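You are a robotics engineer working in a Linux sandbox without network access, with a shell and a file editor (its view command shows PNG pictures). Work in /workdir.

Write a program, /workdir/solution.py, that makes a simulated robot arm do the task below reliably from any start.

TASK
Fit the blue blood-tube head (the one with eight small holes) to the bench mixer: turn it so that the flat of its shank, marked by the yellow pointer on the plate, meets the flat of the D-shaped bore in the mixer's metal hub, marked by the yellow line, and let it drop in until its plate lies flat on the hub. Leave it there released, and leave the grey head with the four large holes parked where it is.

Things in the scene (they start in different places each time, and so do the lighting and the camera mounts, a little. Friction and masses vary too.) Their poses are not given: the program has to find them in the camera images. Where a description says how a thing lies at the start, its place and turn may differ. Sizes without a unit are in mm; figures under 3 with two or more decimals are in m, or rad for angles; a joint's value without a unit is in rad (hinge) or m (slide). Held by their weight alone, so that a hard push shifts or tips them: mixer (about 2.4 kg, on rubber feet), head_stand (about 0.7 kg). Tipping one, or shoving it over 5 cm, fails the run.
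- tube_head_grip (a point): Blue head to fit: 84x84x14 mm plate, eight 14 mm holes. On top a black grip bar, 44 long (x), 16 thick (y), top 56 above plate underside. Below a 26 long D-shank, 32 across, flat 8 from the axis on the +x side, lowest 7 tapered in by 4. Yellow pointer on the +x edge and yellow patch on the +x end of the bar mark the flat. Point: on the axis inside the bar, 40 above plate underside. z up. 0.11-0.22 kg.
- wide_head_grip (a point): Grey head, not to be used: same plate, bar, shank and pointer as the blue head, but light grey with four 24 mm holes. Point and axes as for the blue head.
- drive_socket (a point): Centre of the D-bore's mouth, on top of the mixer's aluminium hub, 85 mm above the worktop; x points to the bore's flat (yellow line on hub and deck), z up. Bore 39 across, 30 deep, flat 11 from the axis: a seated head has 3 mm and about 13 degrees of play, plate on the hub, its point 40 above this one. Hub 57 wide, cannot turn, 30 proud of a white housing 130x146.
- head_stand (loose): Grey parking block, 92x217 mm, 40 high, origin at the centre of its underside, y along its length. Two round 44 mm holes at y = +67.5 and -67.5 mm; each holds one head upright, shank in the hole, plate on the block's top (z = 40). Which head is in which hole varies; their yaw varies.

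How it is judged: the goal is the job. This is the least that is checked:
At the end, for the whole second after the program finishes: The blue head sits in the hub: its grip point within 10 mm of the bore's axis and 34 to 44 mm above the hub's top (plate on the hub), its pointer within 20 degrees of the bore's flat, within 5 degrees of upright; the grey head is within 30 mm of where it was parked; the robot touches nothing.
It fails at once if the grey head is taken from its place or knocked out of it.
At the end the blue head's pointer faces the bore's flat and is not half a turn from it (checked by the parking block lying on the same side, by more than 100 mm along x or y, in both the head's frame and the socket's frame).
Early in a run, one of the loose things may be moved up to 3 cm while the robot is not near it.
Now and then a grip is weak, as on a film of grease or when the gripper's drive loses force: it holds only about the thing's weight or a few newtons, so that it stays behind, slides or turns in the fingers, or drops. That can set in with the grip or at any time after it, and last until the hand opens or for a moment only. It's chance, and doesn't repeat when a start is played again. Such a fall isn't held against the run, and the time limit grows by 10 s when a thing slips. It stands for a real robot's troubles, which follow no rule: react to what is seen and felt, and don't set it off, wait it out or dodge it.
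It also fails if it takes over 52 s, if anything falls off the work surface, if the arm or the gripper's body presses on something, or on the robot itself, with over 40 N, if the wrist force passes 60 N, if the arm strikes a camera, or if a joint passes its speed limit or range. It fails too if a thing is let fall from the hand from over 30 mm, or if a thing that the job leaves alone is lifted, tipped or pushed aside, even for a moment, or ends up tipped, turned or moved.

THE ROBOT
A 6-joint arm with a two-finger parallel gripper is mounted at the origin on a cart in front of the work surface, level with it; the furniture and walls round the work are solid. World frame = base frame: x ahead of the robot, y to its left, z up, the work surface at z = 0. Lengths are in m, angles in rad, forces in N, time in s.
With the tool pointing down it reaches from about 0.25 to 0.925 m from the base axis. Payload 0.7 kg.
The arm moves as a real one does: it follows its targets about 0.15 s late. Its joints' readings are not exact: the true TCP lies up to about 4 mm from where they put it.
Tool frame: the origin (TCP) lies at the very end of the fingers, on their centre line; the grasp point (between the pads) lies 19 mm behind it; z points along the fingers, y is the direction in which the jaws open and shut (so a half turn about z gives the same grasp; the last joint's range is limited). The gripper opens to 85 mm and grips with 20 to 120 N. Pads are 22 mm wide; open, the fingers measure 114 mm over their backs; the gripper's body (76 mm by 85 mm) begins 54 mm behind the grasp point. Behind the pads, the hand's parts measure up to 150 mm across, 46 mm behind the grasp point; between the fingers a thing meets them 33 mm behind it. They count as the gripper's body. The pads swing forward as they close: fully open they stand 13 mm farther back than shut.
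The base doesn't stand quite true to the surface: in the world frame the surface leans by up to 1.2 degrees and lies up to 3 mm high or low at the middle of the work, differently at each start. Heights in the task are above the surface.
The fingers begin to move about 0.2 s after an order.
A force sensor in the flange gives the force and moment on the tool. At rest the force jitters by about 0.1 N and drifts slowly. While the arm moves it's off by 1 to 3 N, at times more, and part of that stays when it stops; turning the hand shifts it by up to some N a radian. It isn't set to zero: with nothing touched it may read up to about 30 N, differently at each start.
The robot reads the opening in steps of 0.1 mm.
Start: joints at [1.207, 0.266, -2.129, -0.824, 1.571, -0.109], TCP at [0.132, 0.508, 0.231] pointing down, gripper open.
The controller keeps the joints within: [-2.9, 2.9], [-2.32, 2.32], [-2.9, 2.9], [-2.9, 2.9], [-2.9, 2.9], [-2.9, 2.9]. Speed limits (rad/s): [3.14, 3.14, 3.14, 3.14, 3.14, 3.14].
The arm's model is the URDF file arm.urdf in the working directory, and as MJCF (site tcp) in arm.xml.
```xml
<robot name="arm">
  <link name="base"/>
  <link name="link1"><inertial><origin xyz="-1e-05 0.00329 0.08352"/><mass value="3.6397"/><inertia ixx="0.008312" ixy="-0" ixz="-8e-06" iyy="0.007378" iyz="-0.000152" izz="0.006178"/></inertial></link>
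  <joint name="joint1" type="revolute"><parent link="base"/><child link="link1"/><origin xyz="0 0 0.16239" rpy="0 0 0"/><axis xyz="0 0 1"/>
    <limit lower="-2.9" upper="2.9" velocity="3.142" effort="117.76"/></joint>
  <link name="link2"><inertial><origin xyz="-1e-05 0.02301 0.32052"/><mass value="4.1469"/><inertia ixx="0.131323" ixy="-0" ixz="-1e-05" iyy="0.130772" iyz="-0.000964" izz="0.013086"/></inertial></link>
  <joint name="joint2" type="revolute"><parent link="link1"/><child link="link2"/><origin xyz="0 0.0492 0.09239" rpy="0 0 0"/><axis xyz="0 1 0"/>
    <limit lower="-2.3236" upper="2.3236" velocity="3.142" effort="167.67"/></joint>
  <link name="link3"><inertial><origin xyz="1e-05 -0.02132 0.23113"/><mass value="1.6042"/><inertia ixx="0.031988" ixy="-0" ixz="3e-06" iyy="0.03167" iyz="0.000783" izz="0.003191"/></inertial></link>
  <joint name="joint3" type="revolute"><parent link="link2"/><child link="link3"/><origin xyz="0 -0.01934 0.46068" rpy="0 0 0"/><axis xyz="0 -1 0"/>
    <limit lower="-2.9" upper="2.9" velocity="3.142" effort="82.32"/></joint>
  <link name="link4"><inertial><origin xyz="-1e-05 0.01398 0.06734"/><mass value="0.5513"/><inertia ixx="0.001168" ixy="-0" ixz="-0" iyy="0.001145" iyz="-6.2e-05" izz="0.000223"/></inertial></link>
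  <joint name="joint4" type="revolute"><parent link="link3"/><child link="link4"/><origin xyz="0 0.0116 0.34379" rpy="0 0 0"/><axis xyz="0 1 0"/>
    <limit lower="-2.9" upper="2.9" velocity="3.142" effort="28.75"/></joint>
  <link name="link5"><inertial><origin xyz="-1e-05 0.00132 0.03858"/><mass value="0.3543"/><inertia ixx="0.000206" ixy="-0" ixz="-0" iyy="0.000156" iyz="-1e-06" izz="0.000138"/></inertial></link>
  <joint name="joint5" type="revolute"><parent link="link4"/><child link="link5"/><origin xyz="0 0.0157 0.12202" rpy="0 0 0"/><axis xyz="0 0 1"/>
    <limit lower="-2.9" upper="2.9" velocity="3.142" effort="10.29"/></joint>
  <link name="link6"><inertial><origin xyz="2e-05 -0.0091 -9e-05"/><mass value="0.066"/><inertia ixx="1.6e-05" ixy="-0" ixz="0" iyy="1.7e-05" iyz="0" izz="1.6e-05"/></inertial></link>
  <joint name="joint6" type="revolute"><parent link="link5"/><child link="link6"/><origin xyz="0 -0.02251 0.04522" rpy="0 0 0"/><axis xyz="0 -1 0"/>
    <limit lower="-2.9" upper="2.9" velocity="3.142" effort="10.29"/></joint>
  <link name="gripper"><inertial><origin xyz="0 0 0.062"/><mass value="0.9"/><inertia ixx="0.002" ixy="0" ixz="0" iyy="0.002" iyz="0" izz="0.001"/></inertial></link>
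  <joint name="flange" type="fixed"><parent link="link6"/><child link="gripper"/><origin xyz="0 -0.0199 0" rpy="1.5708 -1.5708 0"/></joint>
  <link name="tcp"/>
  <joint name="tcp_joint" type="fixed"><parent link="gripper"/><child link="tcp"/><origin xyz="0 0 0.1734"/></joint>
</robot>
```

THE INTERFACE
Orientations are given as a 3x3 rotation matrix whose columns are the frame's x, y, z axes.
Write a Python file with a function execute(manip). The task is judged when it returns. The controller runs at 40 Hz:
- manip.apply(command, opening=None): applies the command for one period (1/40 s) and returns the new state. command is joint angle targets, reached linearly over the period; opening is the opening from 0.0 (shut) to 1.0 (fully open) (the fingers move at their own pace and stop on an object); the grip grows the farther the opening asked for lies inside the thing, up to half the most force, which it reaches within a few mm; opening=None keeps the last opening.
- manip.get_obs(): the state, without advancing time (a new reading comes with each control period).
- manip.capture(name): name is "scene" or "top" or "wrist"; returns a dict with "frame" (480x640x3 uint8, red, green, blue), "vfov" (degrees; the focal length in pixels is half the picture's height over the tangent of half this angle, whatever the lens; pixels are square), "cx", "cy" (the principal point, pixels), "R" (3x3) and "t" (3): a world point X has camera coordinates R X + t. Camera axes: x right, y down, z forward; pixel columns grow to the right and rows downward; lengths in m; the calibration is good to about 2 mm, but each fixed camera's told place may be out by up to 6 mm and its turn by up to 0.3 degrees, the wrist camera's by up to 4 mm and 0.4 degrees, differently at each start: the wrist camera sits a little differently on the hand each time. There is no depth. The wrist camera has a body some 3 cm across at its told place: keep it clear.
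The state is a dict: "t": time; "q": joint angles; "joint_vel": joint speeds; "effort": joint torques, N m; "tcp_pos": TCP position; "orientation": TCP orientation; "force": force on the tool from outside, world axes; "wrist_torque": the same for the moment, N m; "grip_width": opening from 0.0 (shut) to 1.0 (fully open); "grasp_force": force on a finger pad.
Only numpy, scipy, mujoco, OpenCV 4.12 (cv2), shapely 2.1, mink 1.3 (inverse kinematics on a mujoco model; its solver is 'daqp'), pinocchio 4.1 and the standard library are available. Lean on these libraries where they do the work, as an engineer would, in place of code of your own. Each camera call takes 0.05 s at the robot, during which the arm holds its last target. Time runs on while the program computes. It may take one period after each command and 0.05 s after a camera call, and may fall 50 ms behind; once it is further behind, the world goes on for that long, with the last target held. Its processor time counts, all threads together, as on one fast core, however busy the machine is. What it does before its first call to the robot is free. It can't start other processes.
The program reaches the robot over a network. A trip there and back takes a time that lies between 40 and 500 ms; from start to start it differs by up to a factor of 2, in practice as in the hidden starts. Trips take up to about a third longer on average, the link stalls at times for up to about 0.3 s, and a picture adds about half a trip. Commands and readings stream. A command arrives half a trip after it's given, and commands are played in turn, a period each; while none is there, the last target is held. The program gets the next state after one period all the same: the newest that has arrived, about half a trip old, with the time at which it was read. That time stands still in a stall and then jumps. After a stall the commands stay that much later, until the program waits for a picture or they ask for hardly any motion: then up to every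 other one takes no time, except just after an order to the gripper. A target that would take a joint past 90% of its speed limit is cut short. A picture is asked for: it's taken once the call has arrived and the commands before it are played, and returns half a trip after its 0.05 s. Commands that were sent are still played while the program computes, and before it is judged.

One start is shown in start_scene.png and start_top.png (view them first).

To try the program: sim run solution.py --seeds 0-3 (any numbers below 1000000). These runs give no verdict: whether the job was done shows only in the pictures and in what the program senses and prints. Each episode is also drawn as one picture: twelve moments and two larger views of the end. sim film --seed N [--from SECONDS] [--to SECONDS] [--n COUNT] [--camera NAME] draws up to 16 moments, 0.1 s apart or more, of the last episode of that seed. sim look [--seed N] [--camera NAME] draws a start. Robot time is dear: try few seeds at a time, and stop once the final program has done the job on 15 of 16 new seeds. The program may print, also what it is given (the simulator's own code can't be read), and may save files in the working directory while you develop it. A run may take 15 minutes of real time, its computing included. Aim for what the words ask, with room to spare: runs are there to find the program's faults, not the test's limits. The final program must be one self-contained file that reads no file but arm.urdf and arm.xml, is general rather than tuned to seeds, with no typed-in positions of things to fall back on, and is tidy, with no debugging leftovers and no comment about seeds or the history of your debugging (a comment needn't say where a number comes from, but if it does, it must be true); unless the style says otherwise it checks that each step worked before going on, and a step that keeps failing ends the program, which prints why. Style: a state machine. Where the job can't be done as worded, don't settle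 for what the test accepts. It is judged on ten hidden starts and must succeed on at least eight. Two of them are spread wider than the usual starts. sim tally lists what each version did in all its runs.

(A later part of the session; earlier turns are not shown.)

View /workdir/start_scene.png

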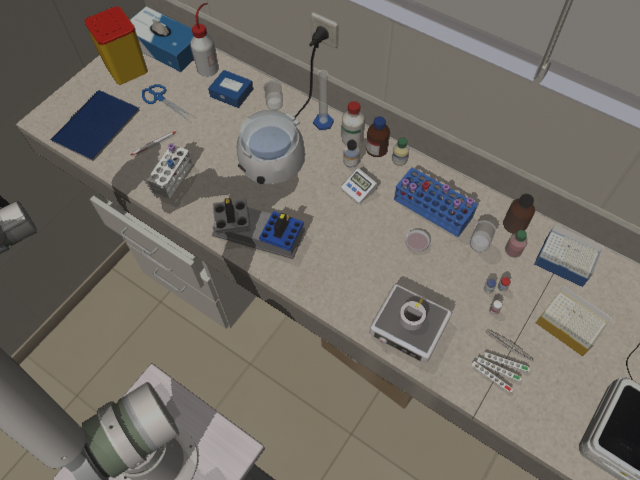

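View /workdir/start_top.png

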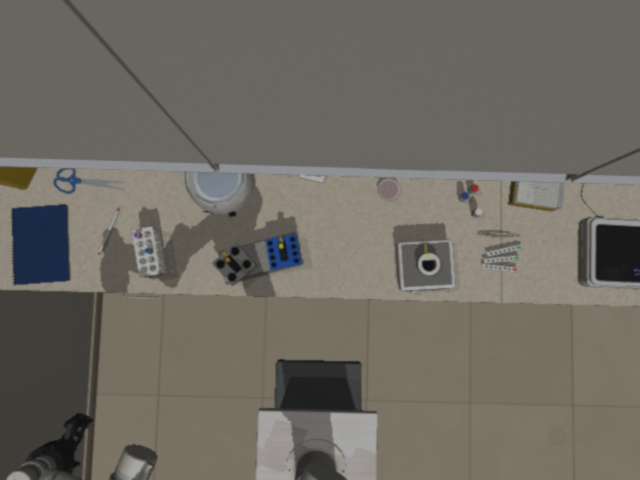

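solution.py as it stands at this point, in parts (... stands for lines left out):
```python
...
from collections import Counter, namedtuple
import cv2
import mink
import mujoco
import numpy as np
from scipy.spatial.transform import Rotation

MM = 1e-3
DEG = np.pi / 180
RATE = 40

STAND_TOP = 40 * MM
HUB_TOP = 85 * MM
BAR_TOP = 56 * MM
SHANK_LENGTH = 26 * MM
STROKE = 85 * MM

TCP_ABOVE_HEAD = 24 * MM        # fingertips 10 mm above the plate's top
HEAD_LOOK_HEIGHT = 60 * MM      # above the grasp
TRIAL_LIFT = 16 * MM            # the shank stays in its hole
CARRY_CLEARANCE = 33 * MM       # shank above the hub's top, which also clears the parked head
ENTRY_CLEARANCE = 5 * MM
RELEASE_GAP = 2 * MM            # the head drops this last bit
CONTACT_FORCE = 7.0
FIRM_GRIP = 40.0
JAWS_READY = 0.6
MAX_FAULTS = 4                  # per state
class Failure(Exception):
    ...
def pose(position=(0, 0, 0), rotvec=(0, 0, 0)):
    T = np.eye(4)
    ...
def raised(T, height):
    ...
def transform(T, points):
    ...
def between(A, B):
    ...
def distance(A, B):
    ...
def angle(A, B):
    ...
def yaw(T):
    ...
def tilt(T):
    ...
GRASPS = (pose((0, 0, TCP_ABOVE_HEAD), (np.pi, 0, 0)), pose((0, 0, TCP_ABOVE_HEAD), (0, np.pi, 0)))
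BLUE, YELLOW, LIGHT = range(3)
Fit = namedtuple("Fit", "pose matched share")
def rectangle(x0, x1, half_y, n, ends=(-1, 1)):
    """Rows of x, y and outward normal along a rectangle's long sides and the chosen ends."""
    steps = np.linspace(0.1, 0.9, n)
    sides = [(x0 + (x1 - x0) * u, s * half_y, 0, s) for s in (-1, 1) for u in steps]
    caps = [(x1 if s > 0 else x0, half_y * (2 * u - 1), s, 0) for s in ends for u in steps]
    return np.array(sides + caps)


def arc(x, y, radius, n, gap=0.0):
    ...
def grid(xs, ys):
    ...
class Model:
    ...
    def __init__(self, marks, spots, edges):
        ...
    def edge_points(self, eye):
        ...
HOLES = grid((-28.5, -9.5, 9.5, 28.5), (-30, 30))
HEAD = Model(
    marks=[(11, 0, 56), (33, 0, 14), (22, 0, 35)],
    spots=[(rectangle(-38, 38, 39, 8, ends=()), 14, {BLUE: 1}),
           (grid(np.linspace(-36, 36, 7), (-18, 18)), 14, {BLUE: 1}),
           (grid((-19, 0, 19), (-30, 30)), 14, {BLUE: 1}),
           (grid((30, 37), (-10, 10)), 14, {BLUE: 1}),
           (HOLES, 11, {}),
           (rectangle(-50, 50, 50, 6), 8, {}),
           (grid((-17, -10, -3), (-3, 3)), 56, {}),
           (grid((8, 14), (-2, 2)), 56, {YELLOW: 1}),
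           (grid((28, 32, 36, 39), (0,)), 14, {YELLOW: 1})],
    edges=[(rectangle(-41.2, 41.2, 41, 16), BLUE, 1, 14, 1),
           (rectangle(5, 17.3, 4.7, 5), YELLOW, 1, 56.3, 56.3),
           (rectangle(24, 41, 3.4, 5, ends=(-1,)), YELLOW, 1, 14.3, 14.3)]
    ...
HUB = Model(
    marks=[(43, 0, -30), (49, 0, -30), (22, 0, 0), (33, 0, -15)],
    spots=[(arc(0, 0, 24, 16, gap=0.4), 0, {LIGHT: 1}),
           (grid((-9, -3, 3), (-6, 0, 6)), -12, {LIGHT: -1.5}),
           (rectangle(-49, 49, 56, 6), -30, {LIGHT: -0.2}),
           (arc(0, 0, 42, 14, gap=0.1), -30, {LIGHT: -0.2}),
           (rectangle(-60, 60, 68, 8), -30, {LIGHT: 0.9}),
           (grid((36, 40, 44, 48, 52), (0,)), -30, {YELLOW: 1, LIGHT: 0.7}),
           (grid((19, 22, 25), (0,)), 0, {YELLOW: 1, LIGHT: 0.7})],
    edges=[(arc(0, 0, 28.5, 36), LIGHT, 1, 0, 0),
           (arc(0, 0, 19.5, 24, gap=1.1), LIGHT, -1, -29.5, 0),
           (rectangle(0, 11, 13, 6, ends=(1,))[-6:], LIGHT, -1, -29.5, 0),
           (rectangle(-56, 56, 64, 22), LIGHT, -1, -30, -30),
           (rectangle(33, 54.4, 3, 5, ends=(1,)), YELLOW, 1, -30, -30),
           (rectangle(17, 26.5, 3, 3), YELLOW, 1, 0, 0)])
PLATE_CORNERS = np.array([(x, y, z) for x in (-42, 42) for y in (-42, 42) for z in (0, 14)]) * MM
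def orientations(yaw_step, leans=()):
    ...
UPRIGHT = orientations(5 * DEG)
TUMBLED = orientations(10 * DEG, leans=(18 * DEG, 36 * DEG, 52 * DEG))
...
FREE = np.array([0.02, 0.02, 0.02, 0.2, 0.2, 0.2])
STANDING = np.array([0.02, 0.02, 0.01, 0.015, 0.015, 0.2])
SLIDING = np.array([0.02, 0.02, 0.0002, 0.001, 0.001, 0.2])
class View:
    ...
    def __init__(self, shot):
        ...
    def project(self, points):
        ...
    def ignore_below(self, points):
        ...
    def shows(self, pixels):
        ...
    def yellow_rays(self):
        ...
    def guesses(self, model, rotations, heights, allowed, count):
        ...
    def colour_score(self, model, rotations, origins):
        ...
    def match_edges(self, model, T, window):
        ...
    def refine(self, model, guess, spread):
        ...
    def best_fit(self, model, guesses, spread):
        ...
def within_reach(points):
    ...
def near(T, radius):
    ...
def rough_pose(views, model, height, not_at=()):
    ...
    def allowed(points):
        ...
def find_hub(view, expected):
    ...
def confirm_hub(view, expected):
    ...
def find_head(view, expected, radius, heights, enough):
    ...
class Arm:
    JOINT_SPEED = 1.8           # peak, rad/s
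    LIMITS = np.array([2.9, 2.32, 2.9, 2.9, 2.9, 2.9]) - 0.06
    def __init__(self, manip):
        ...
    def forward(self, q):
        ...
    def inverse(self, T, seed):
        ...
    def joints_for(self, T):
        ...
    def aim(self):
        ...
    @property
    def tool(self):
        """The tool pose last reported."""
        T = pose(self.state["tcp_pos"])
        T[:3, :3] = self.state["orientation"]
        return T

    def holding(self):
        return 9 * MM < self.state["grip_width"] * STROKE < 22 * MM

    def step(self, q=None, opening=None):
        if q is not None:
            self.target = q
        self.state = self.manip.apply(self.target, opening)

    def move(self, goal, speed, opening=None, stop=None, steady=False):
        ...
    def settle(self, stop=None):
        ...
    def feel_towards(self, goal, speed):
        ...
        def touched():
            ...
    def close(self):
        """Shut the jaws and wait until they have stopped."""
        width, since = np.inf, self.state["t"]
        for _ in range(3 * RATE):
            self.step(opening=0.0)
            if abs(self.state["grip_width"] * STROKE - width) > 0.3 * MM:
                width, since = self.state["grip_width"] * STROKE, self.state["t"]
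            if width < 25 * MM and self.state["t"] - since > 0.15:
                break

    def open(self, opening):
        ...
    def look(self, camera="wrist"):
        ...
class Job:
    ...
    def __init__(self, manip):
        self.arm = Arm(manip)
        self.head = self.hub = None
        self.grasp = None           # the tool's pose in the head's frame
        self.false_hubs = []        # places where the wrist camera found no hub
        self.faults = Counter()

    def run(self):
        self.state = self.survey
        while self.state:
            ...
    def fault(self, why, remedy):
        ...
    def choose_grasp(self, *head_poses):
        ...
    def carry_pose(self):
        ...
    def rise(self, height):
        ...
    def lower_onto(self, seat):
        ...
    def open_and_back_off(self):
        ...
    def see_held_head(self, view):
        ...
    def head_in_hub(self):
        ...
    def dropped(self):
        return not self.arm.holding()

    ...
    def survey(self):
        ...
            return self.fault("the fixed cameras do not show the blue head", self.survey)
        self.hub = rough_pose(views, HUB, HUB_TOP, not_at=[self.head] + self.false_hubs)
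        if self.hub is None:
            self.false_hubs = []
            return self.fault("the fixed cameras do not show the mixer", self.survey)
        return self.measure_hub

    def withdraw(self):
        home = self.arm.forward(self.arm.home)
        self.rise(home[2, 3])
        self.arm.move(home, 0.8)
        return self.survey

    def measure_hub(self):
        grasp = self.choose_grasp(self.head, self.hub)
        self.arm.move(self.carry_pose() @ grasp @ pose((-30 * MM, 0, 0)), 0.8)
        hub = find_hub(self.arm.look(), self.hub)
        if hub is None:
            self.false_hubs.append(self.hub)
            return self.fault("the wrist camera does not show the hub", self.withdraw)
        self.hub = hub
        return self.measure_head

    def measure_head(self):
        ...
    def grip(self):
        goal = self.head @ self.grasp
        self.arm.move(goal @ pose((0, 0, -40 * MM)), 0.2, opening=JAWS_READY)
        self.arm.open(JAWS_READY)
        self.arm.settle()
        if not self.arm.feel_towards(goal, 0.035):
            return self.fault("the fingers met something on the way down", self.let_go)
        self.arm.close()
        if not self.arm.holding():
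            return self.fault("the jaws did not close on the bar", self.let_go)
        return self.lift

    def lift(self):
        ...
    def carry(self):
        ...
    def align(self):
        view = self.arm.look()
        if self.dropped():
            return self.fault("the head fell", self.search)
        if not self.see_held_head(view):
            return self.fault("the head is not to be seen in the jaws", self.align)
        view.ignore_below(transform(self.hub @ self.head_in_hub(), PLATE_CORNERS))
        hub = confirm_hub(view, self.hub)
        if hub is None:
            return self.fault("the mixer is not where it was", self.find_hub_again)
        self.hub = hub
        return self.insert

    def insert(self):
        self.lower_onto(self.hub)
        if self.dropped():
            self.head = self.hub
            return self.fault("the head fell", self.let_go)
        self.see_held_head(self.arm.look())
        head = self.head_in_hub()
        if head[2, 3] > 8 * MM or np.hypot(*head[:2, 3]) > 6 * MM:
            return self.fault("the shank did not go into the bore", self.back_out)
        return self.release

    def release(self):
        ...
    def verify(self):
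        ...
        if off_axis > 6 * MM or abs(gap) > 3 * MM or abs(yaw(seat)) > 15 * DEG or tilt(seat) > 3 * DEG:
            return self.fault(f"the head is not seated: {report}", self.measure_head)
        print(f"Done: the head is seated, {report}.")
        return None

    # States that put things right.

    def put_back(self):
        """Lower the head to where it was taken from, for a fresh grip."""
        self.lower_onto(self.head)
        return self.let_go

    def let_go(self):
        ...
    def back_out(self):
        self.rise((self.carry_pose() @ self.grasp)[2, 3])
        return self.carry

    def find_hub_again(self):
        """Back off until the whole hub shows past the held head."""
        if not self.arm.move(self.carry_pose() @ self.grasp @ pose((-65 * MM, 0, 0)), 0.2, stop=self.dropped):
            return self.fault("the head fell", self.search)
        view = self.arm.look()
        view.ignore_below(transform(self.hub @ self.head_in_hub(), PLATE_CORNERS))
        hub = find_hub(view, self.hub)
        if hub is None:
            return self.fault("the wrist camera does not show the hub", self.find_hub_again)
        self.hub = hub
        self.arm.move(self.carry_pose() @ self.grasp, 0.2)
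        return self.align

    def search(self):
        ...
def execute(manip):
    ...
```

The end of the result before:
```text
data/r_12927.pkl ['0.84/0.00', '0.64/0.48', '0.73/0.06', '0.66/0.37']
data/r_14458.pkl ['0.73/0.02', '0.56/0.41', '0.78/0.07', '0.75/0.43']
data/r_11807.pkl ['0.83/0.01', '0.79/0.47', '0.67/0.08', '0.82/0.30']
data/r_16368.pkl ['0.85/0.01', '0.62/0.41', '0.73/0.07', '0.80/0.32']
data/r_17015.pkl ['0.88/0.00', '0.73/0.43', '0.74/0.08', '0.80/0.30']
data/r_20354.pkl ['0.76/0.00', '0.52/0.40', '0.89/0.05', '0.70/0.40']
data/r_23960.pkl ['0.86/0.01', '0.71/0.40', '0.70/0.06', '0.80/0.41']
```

```bash
cd /workdir; python3 - <<'E'
s=open('solution.py').read()
def rep(a,b):
    global s
    assert s.count(a)==1,a
    s=s.replace(a,b)
rep('''    def holding(self):
        return 9 * MM < self.state["grip_width"] * STROKE < 22 * MM
''','''    @property
    def width(self):
        return self.state["grip_width"] * STROKE
''')
rep('''            if abs(self.state["grip_width"] * STROKE - width) > 0.3 * MM:
                width, since = self.state["grip_width"] * STROKE, self.state["t"]''','''            if abs(self.width - width) > 0.3 * MM:
                width, since = self.width, self.state["t"]''')
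rep("return not self.arm.holding()","return self.arm.width < BAR_THICKNESS / 2")
rep("if not self.arm.holding():","if abs(self.arm.width - BAR_THICKNESS) > 6 * MM:")
rep("BAR_TOP = 56 * MM\n","BAR_THICKNESS = 16 * MM\n")
rep("# shank above the hub's top, which also clears the parked head","# of the shank over the hub; it then clears the parked head too")
rep('''            self.head = self.hub
            return self.fault("the head fell", self.let_go)''','''            return self.fault("the head fell", self.release)''')
rep('''        self.rise((self.carry_pose() @ self.grasp)[2, 3])
        return self.carry
''','''        self.rise((self.carry_pose() @ self.grasp)[2, 3])
        return self.find_hub_again
''')
rep('''        if not self.arm.move(self.carry_pose() @ self.grasp @ pose((-65 * MM, 0, 0)), 0.2, stop=self.dropped):''','''        back = (60 + 20 * self.faults["find_hub_again"]) * MM
        if not self.arm.move(self.carry_pose() @ self.grasp @ pose((-back, 0, 0)), 0.2, stop=self.dropped):''')
rep('''        self.hub = hub
        self.arm.move(self.carry_pose() @ self.grasp, 0.2)
        return self.align
''','''        self.hub = hub
        return self.carry
''')
rep('''        self.faults = Counter()

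    def run(self):
        self.state = self.survey
''','''        self.faults = Counter()
        self.state = self.survey

    def run(self):
''')
rep('''    def withdraw(self):
        home = self.arm.forward(self.arm.home)
        self.rise(home[2, 3])
        self.arm.move(home, 0.8)
        return self.survey

''','')
rep('''    def put_back(self):''','''    def withdraw(self):
        """Get out of the fixed cameras' way."""
        home = self.arm.forward(self.arm.home)
        self.rise(home[2, 3])
        self.arm.move(home, 0.8)
        return self.survey

    def put_back(self):''')
rep("along a rectangle's long sides and the chosen ends","along a rectangle's sides and the chosen ends")
open('solution.py','w').write(s)
E
sed -n '/^class Job/,$p' solution.py; sim run solution.py --seeds 100-103
```

```text
class Job:
    """Each state is a method that does one step, checks it and returns the next state."""

    def __init__(self, manip):
        self.arm = Arm(manip)
        self.head = self.hub = None
        self.grasp = None           # the tool's pose in the head's frame
        self.false_hubs = []        # places where the wrist camera found no hub
        self.faults = Counter()
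        self.state = self.survey

    def run(self):
        while self.state:
            print(f"{self.arm.state['t']:5.1f} s  {self.state.__name__}")
            self.state = self.state()

    def fault(self, why, remedy):
        name = self.state.__name__
        print(f"         {name}: {why}")
        self.faults[name] += 1
        if self.faults[name] >= MAX_FAULTS:
            raise Failure(f"{name} keeps failing: {why}")
        return remedy

    def choose_grasp(self, *head_poses):
        for grasp in GRASPS:
            if all(self.arm.joints_for(T @ grasp) is not None for T in head_poses):
                return grasp
        raise Failure("no grasp of the bar suits the arm's range")

    def carry_pose(self):
        """Where the head waits over the hub."""
        return self.hub @ pose((0, 0, SHANK_LENGTH + CARRY_CLEARANCE))

    def rise(self, height):
        """Take the tool straight up to a height, if it is well below it."""
        here = self.arm.aim
        if height - here[2, 3] > 10 * MM:
            self.arm.move(raised(here, height - here[2, 3]), 0.3)

    def lower_onto(self, seat):
        """Bring the held head down to just above a resting pose, by feel over the shank's length."""
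        entry = raised(seat, SHANK_LENGTH + ENTRY_CLEARANCE) @ self.grasp
        if self.arm.aim[2, 3] > entry[2, 3]:
            self.arm.move(entry, 0.12)
            self.arm.settle()
        self.arm.feel_towards(raised(seat, RELEASE_GAP) @ self.grasp, 0.014)

    def open_and_back_off(self):
        self.arm.open(JAWS_READY)
        self.arm.move(self.arm.aim @ pose((0, 0, -HEAD_LOOK_HEIGHT)), 0.2)
        self.arm.open(1.0)

    def see_held_head(self, view):
        """Measure the head in the hand and update the grasp.  False if it is not to be seen."""
        expected = self.arm.tool @ np.linalg.inv(self.grasp)
        heights = expected[2, 3] + np.array([8, 0, -8, -16, -24]) * MM
        head = find_head(view, expected, 0.04, heights, enough=85)
        if head is not None:
            self.grasp = between(head, self.arm.tool)
        return head is not None

    def head_in_hub(self):
        return between(self.hub, self.arm.tool @ np.linalg.inv(self.grasp))

    def dropped(self):
        return self.arm.width < BAR_THICKNESS / 2

    # States, in their usual order.

    def survey(self):
        views = [self.arm.look("top"), self.arm.look("scene")]
        self.head = rough_pose(views, HEAD, STAND_TOP)
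        if self.head is None:
            return self.fault("the fixed cameras do not show the blue head", self.survey)
        self.hub = rough_pose(views, HUB, HUB_TOP, not_at=[self.head] + self.false_hubs)
        if self.hub is None:
            self.false_hubs = []
            return self.fault("the fixed cameras do not show the mixer", self.survey)
        return self.measure_hub

    def measure_hub(self):
        grasp = self.choose_grasp(self.head, self.hub)
        self.arm.move(self.carry_pose() @ grasp @ pose((-30 * MM, 0, 0)), 0.8)
        hub = find_hub(self.arm.look(), self.hub)
        if hub is None:
            self.false_hubs.append(self.hub)
            return self.fault("the wrist camera does not show the hub", self.withdraw)
        self.hub = hub
        return self.measure_head

    def measure_head(self):
        self.grasp = self.choose_grasp(self.head, self.hub)
        lookout = self.head @ self.grasp @ pose((-10 * MM, 0, -HEAD_LOOK_HEIGHT))
        here = self.arm.aim
        if distance(here, lookout) > 0.08:
            self.arm.move(raised(lookout, max(here[2, 3] - lookout[2, 3], 0)), 0.6, opening=1.0)
        self.arm.move(lookout, 0.2, opening=1.0)
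        heights = self.head[2, 3] + np.array([-7, 7]) * MM
        head = find_head(self.arm.look(), self.head, 0.1, heights, enough=120)
        if head is None:
            return self.fault("the blue head is not where it was", self.search)
        off_centre = distance(head, self.head) > 20 * MM or angle(head, self.head) > 15 * DEG
        self.head = head
        return self.fault("the head is off centre in the picture", self.measure_head) if off_centre else self.grip

    def grip(self):
        goal = self.head @ self.grasp
        self.arm.move(goal @ pose((0, 0, -40 * MM)), 0.2, opening=JAWS_READY)
        self.arm.open(JAWS_READY)
        self.arm.settle()
        if not self.arm.feel_towards(goal, 0.035):
            return self.fault("the fingers met something on the way down", self.let_go)
        self.arm.close()
        if abs(self.arm.width - BAR_THICKNESS) > 6 * MM:
            return self.fault("the jaws did not close on the bar", self.let_go)
        return self.lift

    def lift(self):
        """Lift in two stages, checking the grip while the head can still go straight back."""
        planned = self.grasp
        start = self.head @ planned
        full_lift = max((self.carry_pose() @ planned)[2, 3] - start[2, 3], 2 * SHANK_LENGTH)
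        for height in (TRIAL_LIFT, full_lift):
            self.arm.move(raised(start, height), 0.2, stop=self.dropped)
            view = self.arm.look()
            if self.dropped():
                return self.fault("the head slid out of the jaws", self.let_go)
            if not self.see_held_head(view):
                return self.fault("the head is not to be seen in the jaws", self.put_back)
            if self.grasp[2, 3] - planned[2, 3] > 8 * MM or angle(planned, self.grasp) > 12 * DEG:
                return self.fault("the head slipped in the jaws", self.put_back)
            if self.arm.state["grasp_force"] < FIRM_GRIP:
                return self.fault("the grip is weak", self.put_back)
        return self.carry

    def carry(self):
        if not self.arm.move(self.carry_pose() @ self.grasp, 0.5, stop=self.dropped):
            return self.fault("the head fell", self.search)
        return self.align

    def align(self):
        view = self.arm.look()
        if self.dropped():
            return self.fault("the head fell", self.search)
        if not self.see_held_head(view):
            return self.fault("the head is not to be seen in the jaws", self.align)
        view.ignore_below(transform(self.hub @ self.head_in_hub(), PLATE_CORNERS))
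        hub = confirm_hub(view, self.hub)
        if hub is None:
            return self.fault("the mixer is not where it was", self.find_hub_again)
        self.hub = hub
        return self.insert

    def insert(self):
        self.lower_onto(self.hub)
        if self.dropped():
            return self.fault("the head fell", self.release)
        self.see_held_head(self.arm.look())
        head = self.head_in_hub()
        if head[2, 3] > 8 * MM or np.hypot(*head[:2, 3]) > 6 * MM:
            return self.fault("the shank did not go into the bore", self.back_out)
        return self.release

    def release(self):
        self.open_and_back_off()
        self.head = self.hub
        return self.verify

    def verify(self):
        heights = self.hub[2, 3] + np.array([0, 13, 26]) * MM
        head = find_head(self.arm.look(), self.hub, 0.1, heights, enough=120)
        if head is None:
            return self.fault("the head is not on the hub", self.search)
        self.head, seat = head, between(self.hub, head)
        off_axis, gap = np.hypot(*seat[:2, 3]), seat[2, 3]
        report = (f"{off_axis / MM:.1f} mm off the axis, {gap / MM:.1f} mm above the hub, "
                  f"turned {yaw(seat) / DEG:.1f} deg, leaning {tilt(seat) / DEG:.1f} deg")
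        if off_axis > 6 * MM or abs(gap) > 3 * MM or abs(yaw(seat)) > 15 * DEG or tilt(seat) > 3 * DEG:
            return self.fault(f"the head is not seated: {report}", self.measure_head)
        print(f"Done: the head is seated, {report}.")
        return None

    # States that put things right.

    def withdraw(self):
        """Get out of the fixed cameras' way."""
        home = self.arm.forward(self.arm.home)
        self.rise(home[2, 3])
        self.arm.move(home, 0.8)
        return self.survey

    def put_back(self):
        """Lower the head to where it was taken from, for a fresh grip."""
        self.lower_onto(self.head)
        return self.let_go

    def let_go(self):
        self.open_and_back_off()
        return self.measure_head

    def back_out(self):
        self.rise((self.carry_pose() @ self.grasp)[2, 3])
        return self.find_hub_again

    def find_hub_again(self):
        """Back off until the whole hub shows past the held head."""
        back = (60 + 20 * self.faults["find_hub_again"]) * MM
        if not self.arm.move(self.carry_pose() @ self.grasp @ pose((-back, 0, 0)), 0.2, stop=self.dropped):
            return self.fault("the head fell", self.search)
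        view = self.arm.look()
        view.ignore_below(transform(self.hub @ self.head_in_hub(), PLATE_CORNERS))
        hub = find_hub(view, self.hub)
        if hub is None:
            return self.fault("the wrist camera does not show the hub", self.find_hub_again)
        self.hub = hub
        return self.carry

    def search(self):
        """Look for a lost head from above: here, then where it last lay, then at the mixer."""
        height = self.arm.forward(self.arm.home)[2, 3]
        spots = (self.arm.tool, self.head, self.hub)
        self.arm.step(opening=1.0)
        self.rise(height)
        for spot in spots:
            lookout = pose((spot[0, 3] - 20 * MM, spot[1, 3], height)) @ pose(rotvec=(np.pi, 0, 0))
            self.arm.move(lookout, 0.5)
            head = find_head(self.arm.look(), self.hub, np.inf, np.arange(25, 120, 20) * MM, enough=120)
            if head is not None:
                self.head = head
                return self.verify if distance(head, self.hub) < 8 * MM else self.measure_head
        raise Failure("the blue head is lost, or lies with its bar out of sight")


def execute(manip):
    try:
        Job(manip).run()
    except Failure as failure:
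        print(f"Stopped: {failure}.")
seed 100: ran (21.56 s)
  peaks (forces smoothed over 0.04 s; joint_speed as a share of its limit): {'wrist_N': 3.63, 'joint_speed': 0.62}
  printed:
      0.0 s  survey
      0.4 s  measure_hub
      3.1 s  measure_head
      5.4 s  grip
      8.4 s  lift
     10.7 s  carry
     12.0 s  align
             align: the mixer is not where it was
     12.6 s  find_hub_again
     13.8 s  carry
     14.3 s  align
     15.0 s  insert
     18.4 s  release
     20.0 s  verify
    Done: the head is seated, 0.4 mm off the axis, 0.6 mm above the hub, turned 0.1 deg, leaning 0.6 deg.
seed 101: ran (29.71 s)
  peaks (forces smoothed over 0.04 s; joint_speed as a share of its limit): {'wrist_N': 3.63, 'joint_speed': 0.65}
  printed:
      0.0 s  survey
      0.4 s  measure_hub
      3.2 s  measure_head
      5.7 s  grip
      8.8 s  lift
             lift: the head slipped in the jaws
     10.0 s  put_back
     10.9 s  let_go
     12.6 s  measure_head
     13.6 s  grip
     16.5 s  lift
     19.0 s  carry
     20.6 s  align
             align: the mixer is not where it was
     21.1 s  find_hub_again
     22.3 s  carry
     22.7 s  align
     23.2 s  insert
     26.6 s  release
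     28.2 s  verify
    Done: the head is seated, 0.3 mm off the axis, 0.8 mm above the hub, turned -0.0 deg, leaning 0.6 deg.
seed 102: ran (18.7 s)
  peaks (forces smoothed over 0.04 s; joint_speed as a share of its limit): {'wrist_N': 2.64, 'joint_speed': 0.65}
  printed:
      0.0 s  survey
      0.3 s  measure_hub
      2.9 s  measure_head
      5.1 s  grip
      8.0 s  lift
     10.3 s  carry
     11.7 s  align
     12.3 s  insert
     15.6 s  release
     17.2 s  verify
    Done: the head is seated, 0.3 mm off the axis, 0.4 mm above the hub, turned 0.0 deg, leaning 0.7 deg.
seed 103: ran (18.91 s)
  peaks (forces smoothed over 0.04 s; joint_speed as a share of its limit): {'wrist_N': 3.58, 'joint_speed': 0.65}
  printed:
      0.0 s  survey
      0.3 s  measure_hub
      2.9 s  measure_head
      5.1 s  grip
      8.1 s  lift
     10.5 s  carry
     11.8 s  align
     12.3 s  insert
     15.8 s  release
     17.4 s  verify
    Done: the head is seated, 0.1 mm off the axis, 0.3 mm above the hub, turned -0.1 deg, leaning 0.6 deg.
seed 100 drawn, picture: /workdir/pics/film_13_100.png
seed 101 drawn, picture: /workdir/pics/film_13_101.png
seed 102 drawn, picture: /workdir/pics/film_13_102.png
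seed 103 drawn, picture: /workdir/pics/film_13_103.png
4 run
```

```bash
cd /workdir; sim run solution.py --seeds 104-109 | grep -vE "^ +[0-9.]+ s  |printed"
```

```text
seed 104: ran (20.5 s, 0.05 s of it while the program computed)
  peaks (forces smoothed over 0.04 s; joint_speed as a share of its limit): {'wrist_N': 2.25, 'joint_speed': 0.53}
             align: the mixer is not where it was
    Done: the head is seated, 0.5 mm off the axis, 0.5 mm above the hub, turned 0.0 deg, leaning 0.7 deg.
seed 105: ran (19.82 s)
  peaks (forces smoothed over 0.04 s; joint_speed as a share of its limit): {'wrist_N': 4.22, 'joint_speed': 0.56}
    Done: the head is seated, 0.2 mm off the axis, 0.7 mm above the hub, turned 0.1 deg, leaning 0.6 deg.
seed 106: ran (19.18 s)
  peaks (forces smoothed over 0.04 s; joint_speed as a share of its limit): {'wrist_N': 6.21, 'joint_speed': 0.6}
    Done: the head is seated, 0.4 mm off the axis, 0.7 mm above the hub, turned -0.0 deg, leaning 0.4 deg.
seed 107: ran (30.24 s)
  peaks (forces smoothed over 0.04 s; joint_speed as a share of its limit): {'wrist_N': 3.62, 'joint_speed': 0.66}
             lift: the head slid out of the jaws
             align: the mixer is not where it was
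    Done: the head is seated, 0.9 mm off the axis, 0.2 mm above the hub, turned 0.1 deg, leaning 0.7 deg.
seed 108: ran (19.78 s)
  peaks (forces smoothed over 0.04 s; joint_speed as a share of its limit): {'wrist_N': 2.29, 'joint_speed': 0.7}
    Done: the head is seated, 0.3 mm off the axis, 0.4 mm above the hub, turned 0.0 deg, leaning 0.7 deg.
seed 109: ran (21.64 s)
  peaks (forces smoothed over 0.04 s; joint_speed as a share of its limit): {'wrist_N': 3.34, 'joint_speed': 0.64}
             align: the mixer is not where it was
    Done: the head is seated, 0.6 mm off the axis, 0.5 mm above the hub, turned -0.2 deg, leaning 0.5 deg.
seed 104 drawn, picture: /workdir/pics/film_19_104.png
seed 105 drawn, picture: /workdir/pics/film_19_105.png
seed 106 drawn, picture: /workdir/pics/film_19_106.png
seed 107 drawn, picture: /workdir/pics/film_19_107.png
seed 108 drawn, picture: /workdir/pics/film_19_108.png
seed 109 drawn, picture: /workdir/pics/film_19_109.png
6 run
```

```bash
cd /workdir; sim run solution.py --seeds 110-115 | grep -vE "^ +[0-9.]+ s  |printed"; sim film --seed 107 --from 8 --to 14 --n 16 --camera wrist
```

```text
seed 110: ran (22.15 s)
  peaks (forces smoothed over 0.04 s; joint_speed as a share of its limit): {'wrist_N': 3.33, 'joint_speed': 0.64}
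             align: the mixer is not where it was
    Done: the head is seated, 0.9 mm off the axis, 0.6 mm above the hub, turned 0.0 deg, leaning 0.1 deg.
seed 111: ran (21.34 s)
  peaks (forces smoothed over 0.04 s; joint_speed as a share of its limit): {'wrist_N': 2.94, 'joint_speed': 0.56}
             align: the mixer is not where it was
    Done: the head is seated, 0.6 mm off the axis, 1.2 mm above the hub, turned 0.1 deg, leaning 0.5 deg.
seed 112: ran (22.8 s)
  peaks (forces smoothed over 0.04 s; joint_speed as a share of its limit): {'wrist_N': 3.28, 'joint_speed': 0.62}
             align: the mixer is not where it was
    Done: the head is seated, 0.5 mm off the axis, 1.1 mm above the hub, turned -0.0 deg, leaning 0.3 deg.
seed 113: ran (31.44 s, 0.05 s of it while the program computed)
  peaks (forces smoothed over 0.04 s; joint_speed as a share of its limit): {'wrist_N': 3.43, 'joint_speed': 0.65}
             lift: the head slipped in the jaws
             align: the mixer is not where it was
    Done: the head is seated, 0.5 mm off the axis, 0.5 mm above the hub, turned -0.0 deg, leaning 0.4 deg.
seed 114: ran (22.28 s)
  peaks (forces smoothed over 0.04 s; joint_speed as a share of its limit): {'wrist_N': 4.91, 'joint_speed': 0.67}
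             align: the mixer is not where it was
    Done: the head is seated, 0.6 mm off the axis, 0.3 mm above the hub, turned 0.0 deg, leaning 0.4 deg.
seed 115: ran (20.93 s)
  peaks (forces smoothed over 0.04 s; joint_speed as a share of its limit): {'wrist_N': 3.33, 'joint_speed': 0.64}
             align: the mixer is not where it was
    Done: the head is seated, 1.0 mm off the axis, 0.5 mm above the hub, turned 0.2 deg, leaning 0.6 deg.
seed 110 drawn, picture: /workdir/pics/film_25_110.png
seed 111 drawn, picture: /workdir/pics/film_25_111.png
seed 112 drawn, picture: /workdir/pics/film_25_112.png
seed 113 drawn, picture: /workdir/pics/film_25_113.png
seed 114 drawn, picture: /workdir/pics/film_25_114.png
seed 115 drawn, picture: /workdir/pics/film_25_115.png
6 run
picture: /workdir/pics/part_3_107.png
```

```bash
cd /workdir; python3 -c "
import cv2,glob,numpy as np
T=[];D=[]
for s in range(100,116):
    im=cv2.imread(glob.glob(f'pics/film_*_{s}.png')[0]);w=cv2.resize(im[775:1000,190:450],(173,150));t=cv2.resize(im[830:980,720:1100],(380,150))
    a=np.hstack([w,t]);cv2.putText(a,str(s),(3,14),0,.5,(0,0,255),2);T.append(a)
    d=cv2.resize(np.dstack([cv2.cvtColor(im[y+70:y+170,x+70:x+230],6) for x,y in((0,0),(900,0),(900,0))]),(400,250),interpolation=cv2.INTER_CUBIC);cv2.putText(d,str(s),(3,14),0,.5,(0,0,255),2);D.append(d)
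T+=[T[0]*0]*2
cv2.imwrite('m.png',np.vstack([np.hstack(T[i:i+3]) for i in range(0,18,3)]))
cv2.imwrite('m2.png',np.vstack([np.hstack(D[i:i+4]) for i in range(0,16,4)]))"; sim tally
```

View /workdir/m.png

View /workdir/m2.png

View /workdir/pics/part_3_107.png

```text
version 1, dev/probe0.py: 1 runs, on seeds 0; peak wrist force 0 N, highest fall 0 mm, largest shift of a thing to be left alone 0 mm
version 2, dev/probe1.py: 1 runs, on seeds 0; peak wrist force 10 N, highest fall 0 mm, largest shift of a thing to be left alone 0 mm
version 3, dev/rec.py: 3 runs, on seeds 1-3; peak wrist force 4 N, highest fall 0 mm, largest shift of a thing to be left alone 0 mm
version 4, dev/rec.py: 2 runs, on seeds 4-5; peak wrist force 5 N, highest fall 42 mm, largest shift of a thing to be left alone 8 mm
version 5, dev/rec.py: 1 runs, on seeds 0; peak wrist force 6 N, highest fall 83 mm, largest shift of a thing to be left alone 0 mm
version 6, dev/rec2.py: 1 runs, on seeds 6; peak wrist force 12 N, highest fall 0 mm, largest shift of a thing to be left alone 0 mm
version 7, solution.py as it stands: 16 runs, on seeds 100-115; peak wrist force 6 N, highest fall 50 mm, largest shift of a thing to be left alone 0 mm
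```

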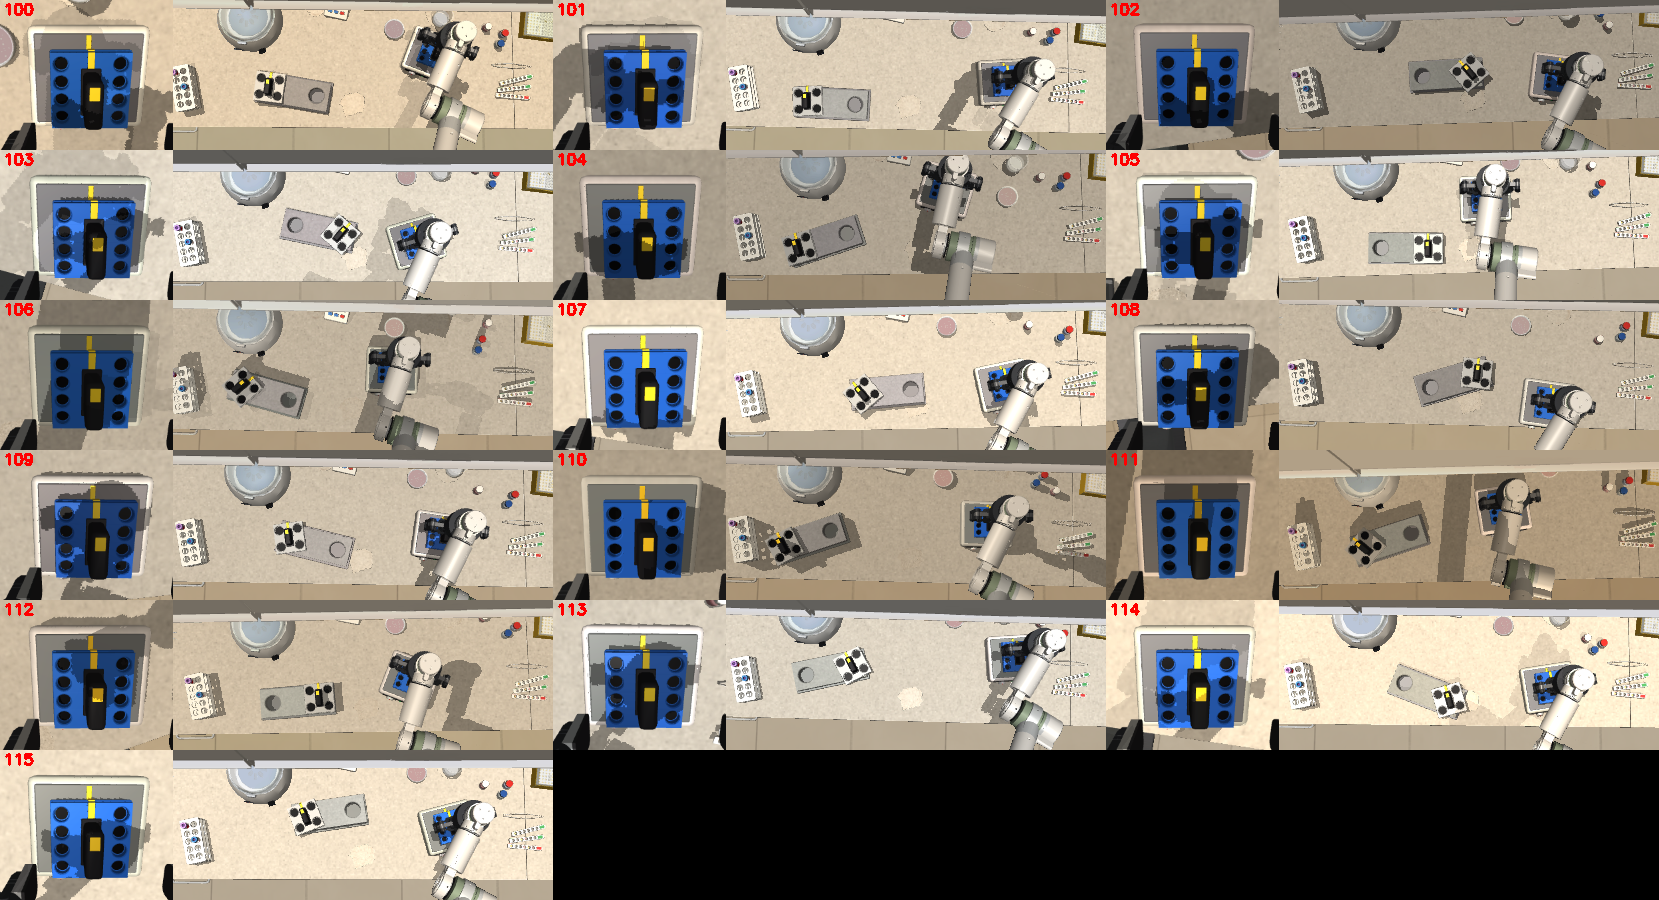

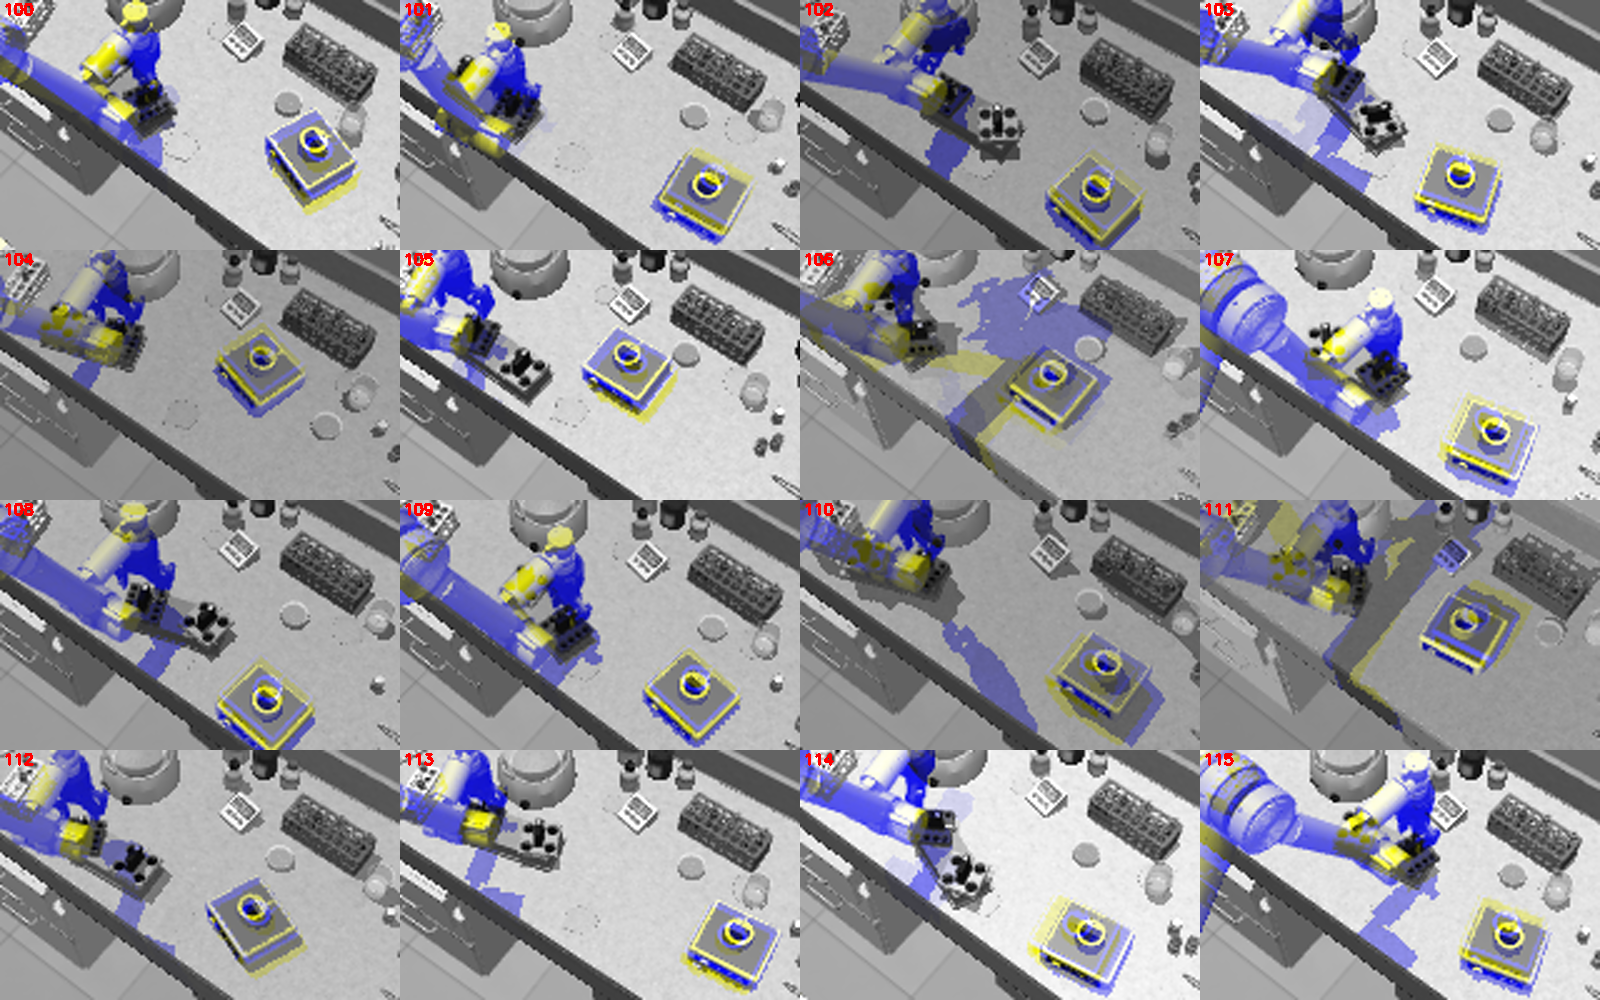

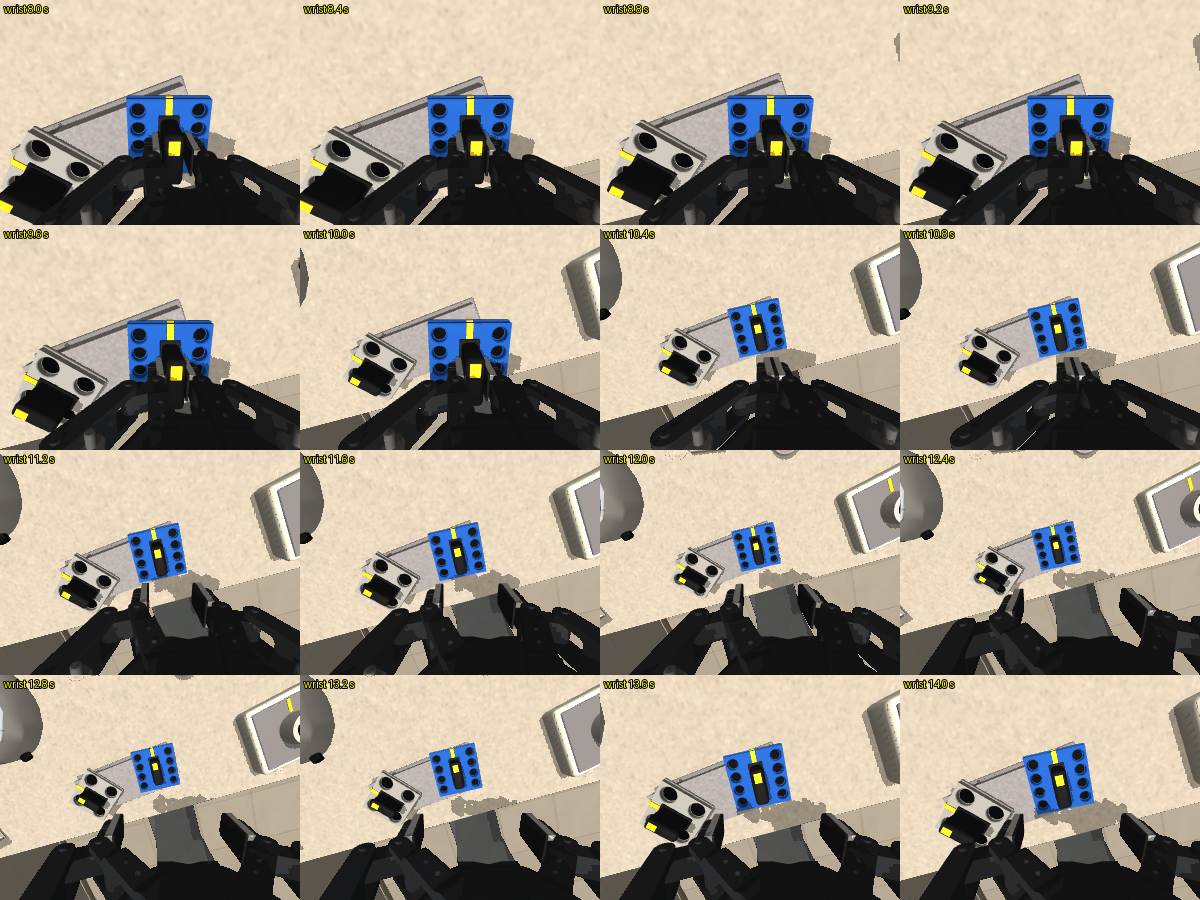

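```bash
cd /workdir; rm -rf m.png m2.png data __pycache__; python3 - <<'E'
import re
s=open('solution.py').read()
names=set(re.findall(r'^([A-Z_]+) =',s,re.M))|set(re.findall(r'def (\w+)',s))
print('unused:',[n for n in names if len(re.findall(r'\b'+n+r'\b',s))<2]); print(len(s.splitlines()),'lines', 'seed words:',[l.strip() for l in s.splitlines() if '#' in l and 'seed' in l])
E
sim tally | tail -1
```

```text
unused: ['execute']
728 lines seed words: []
version 7, solution.py as it stands: 16 runs, on seeds 100-115; peak wrist force 6 N, highest fall 50 mm, largest shift of a thing to be left alone 0 mm
```

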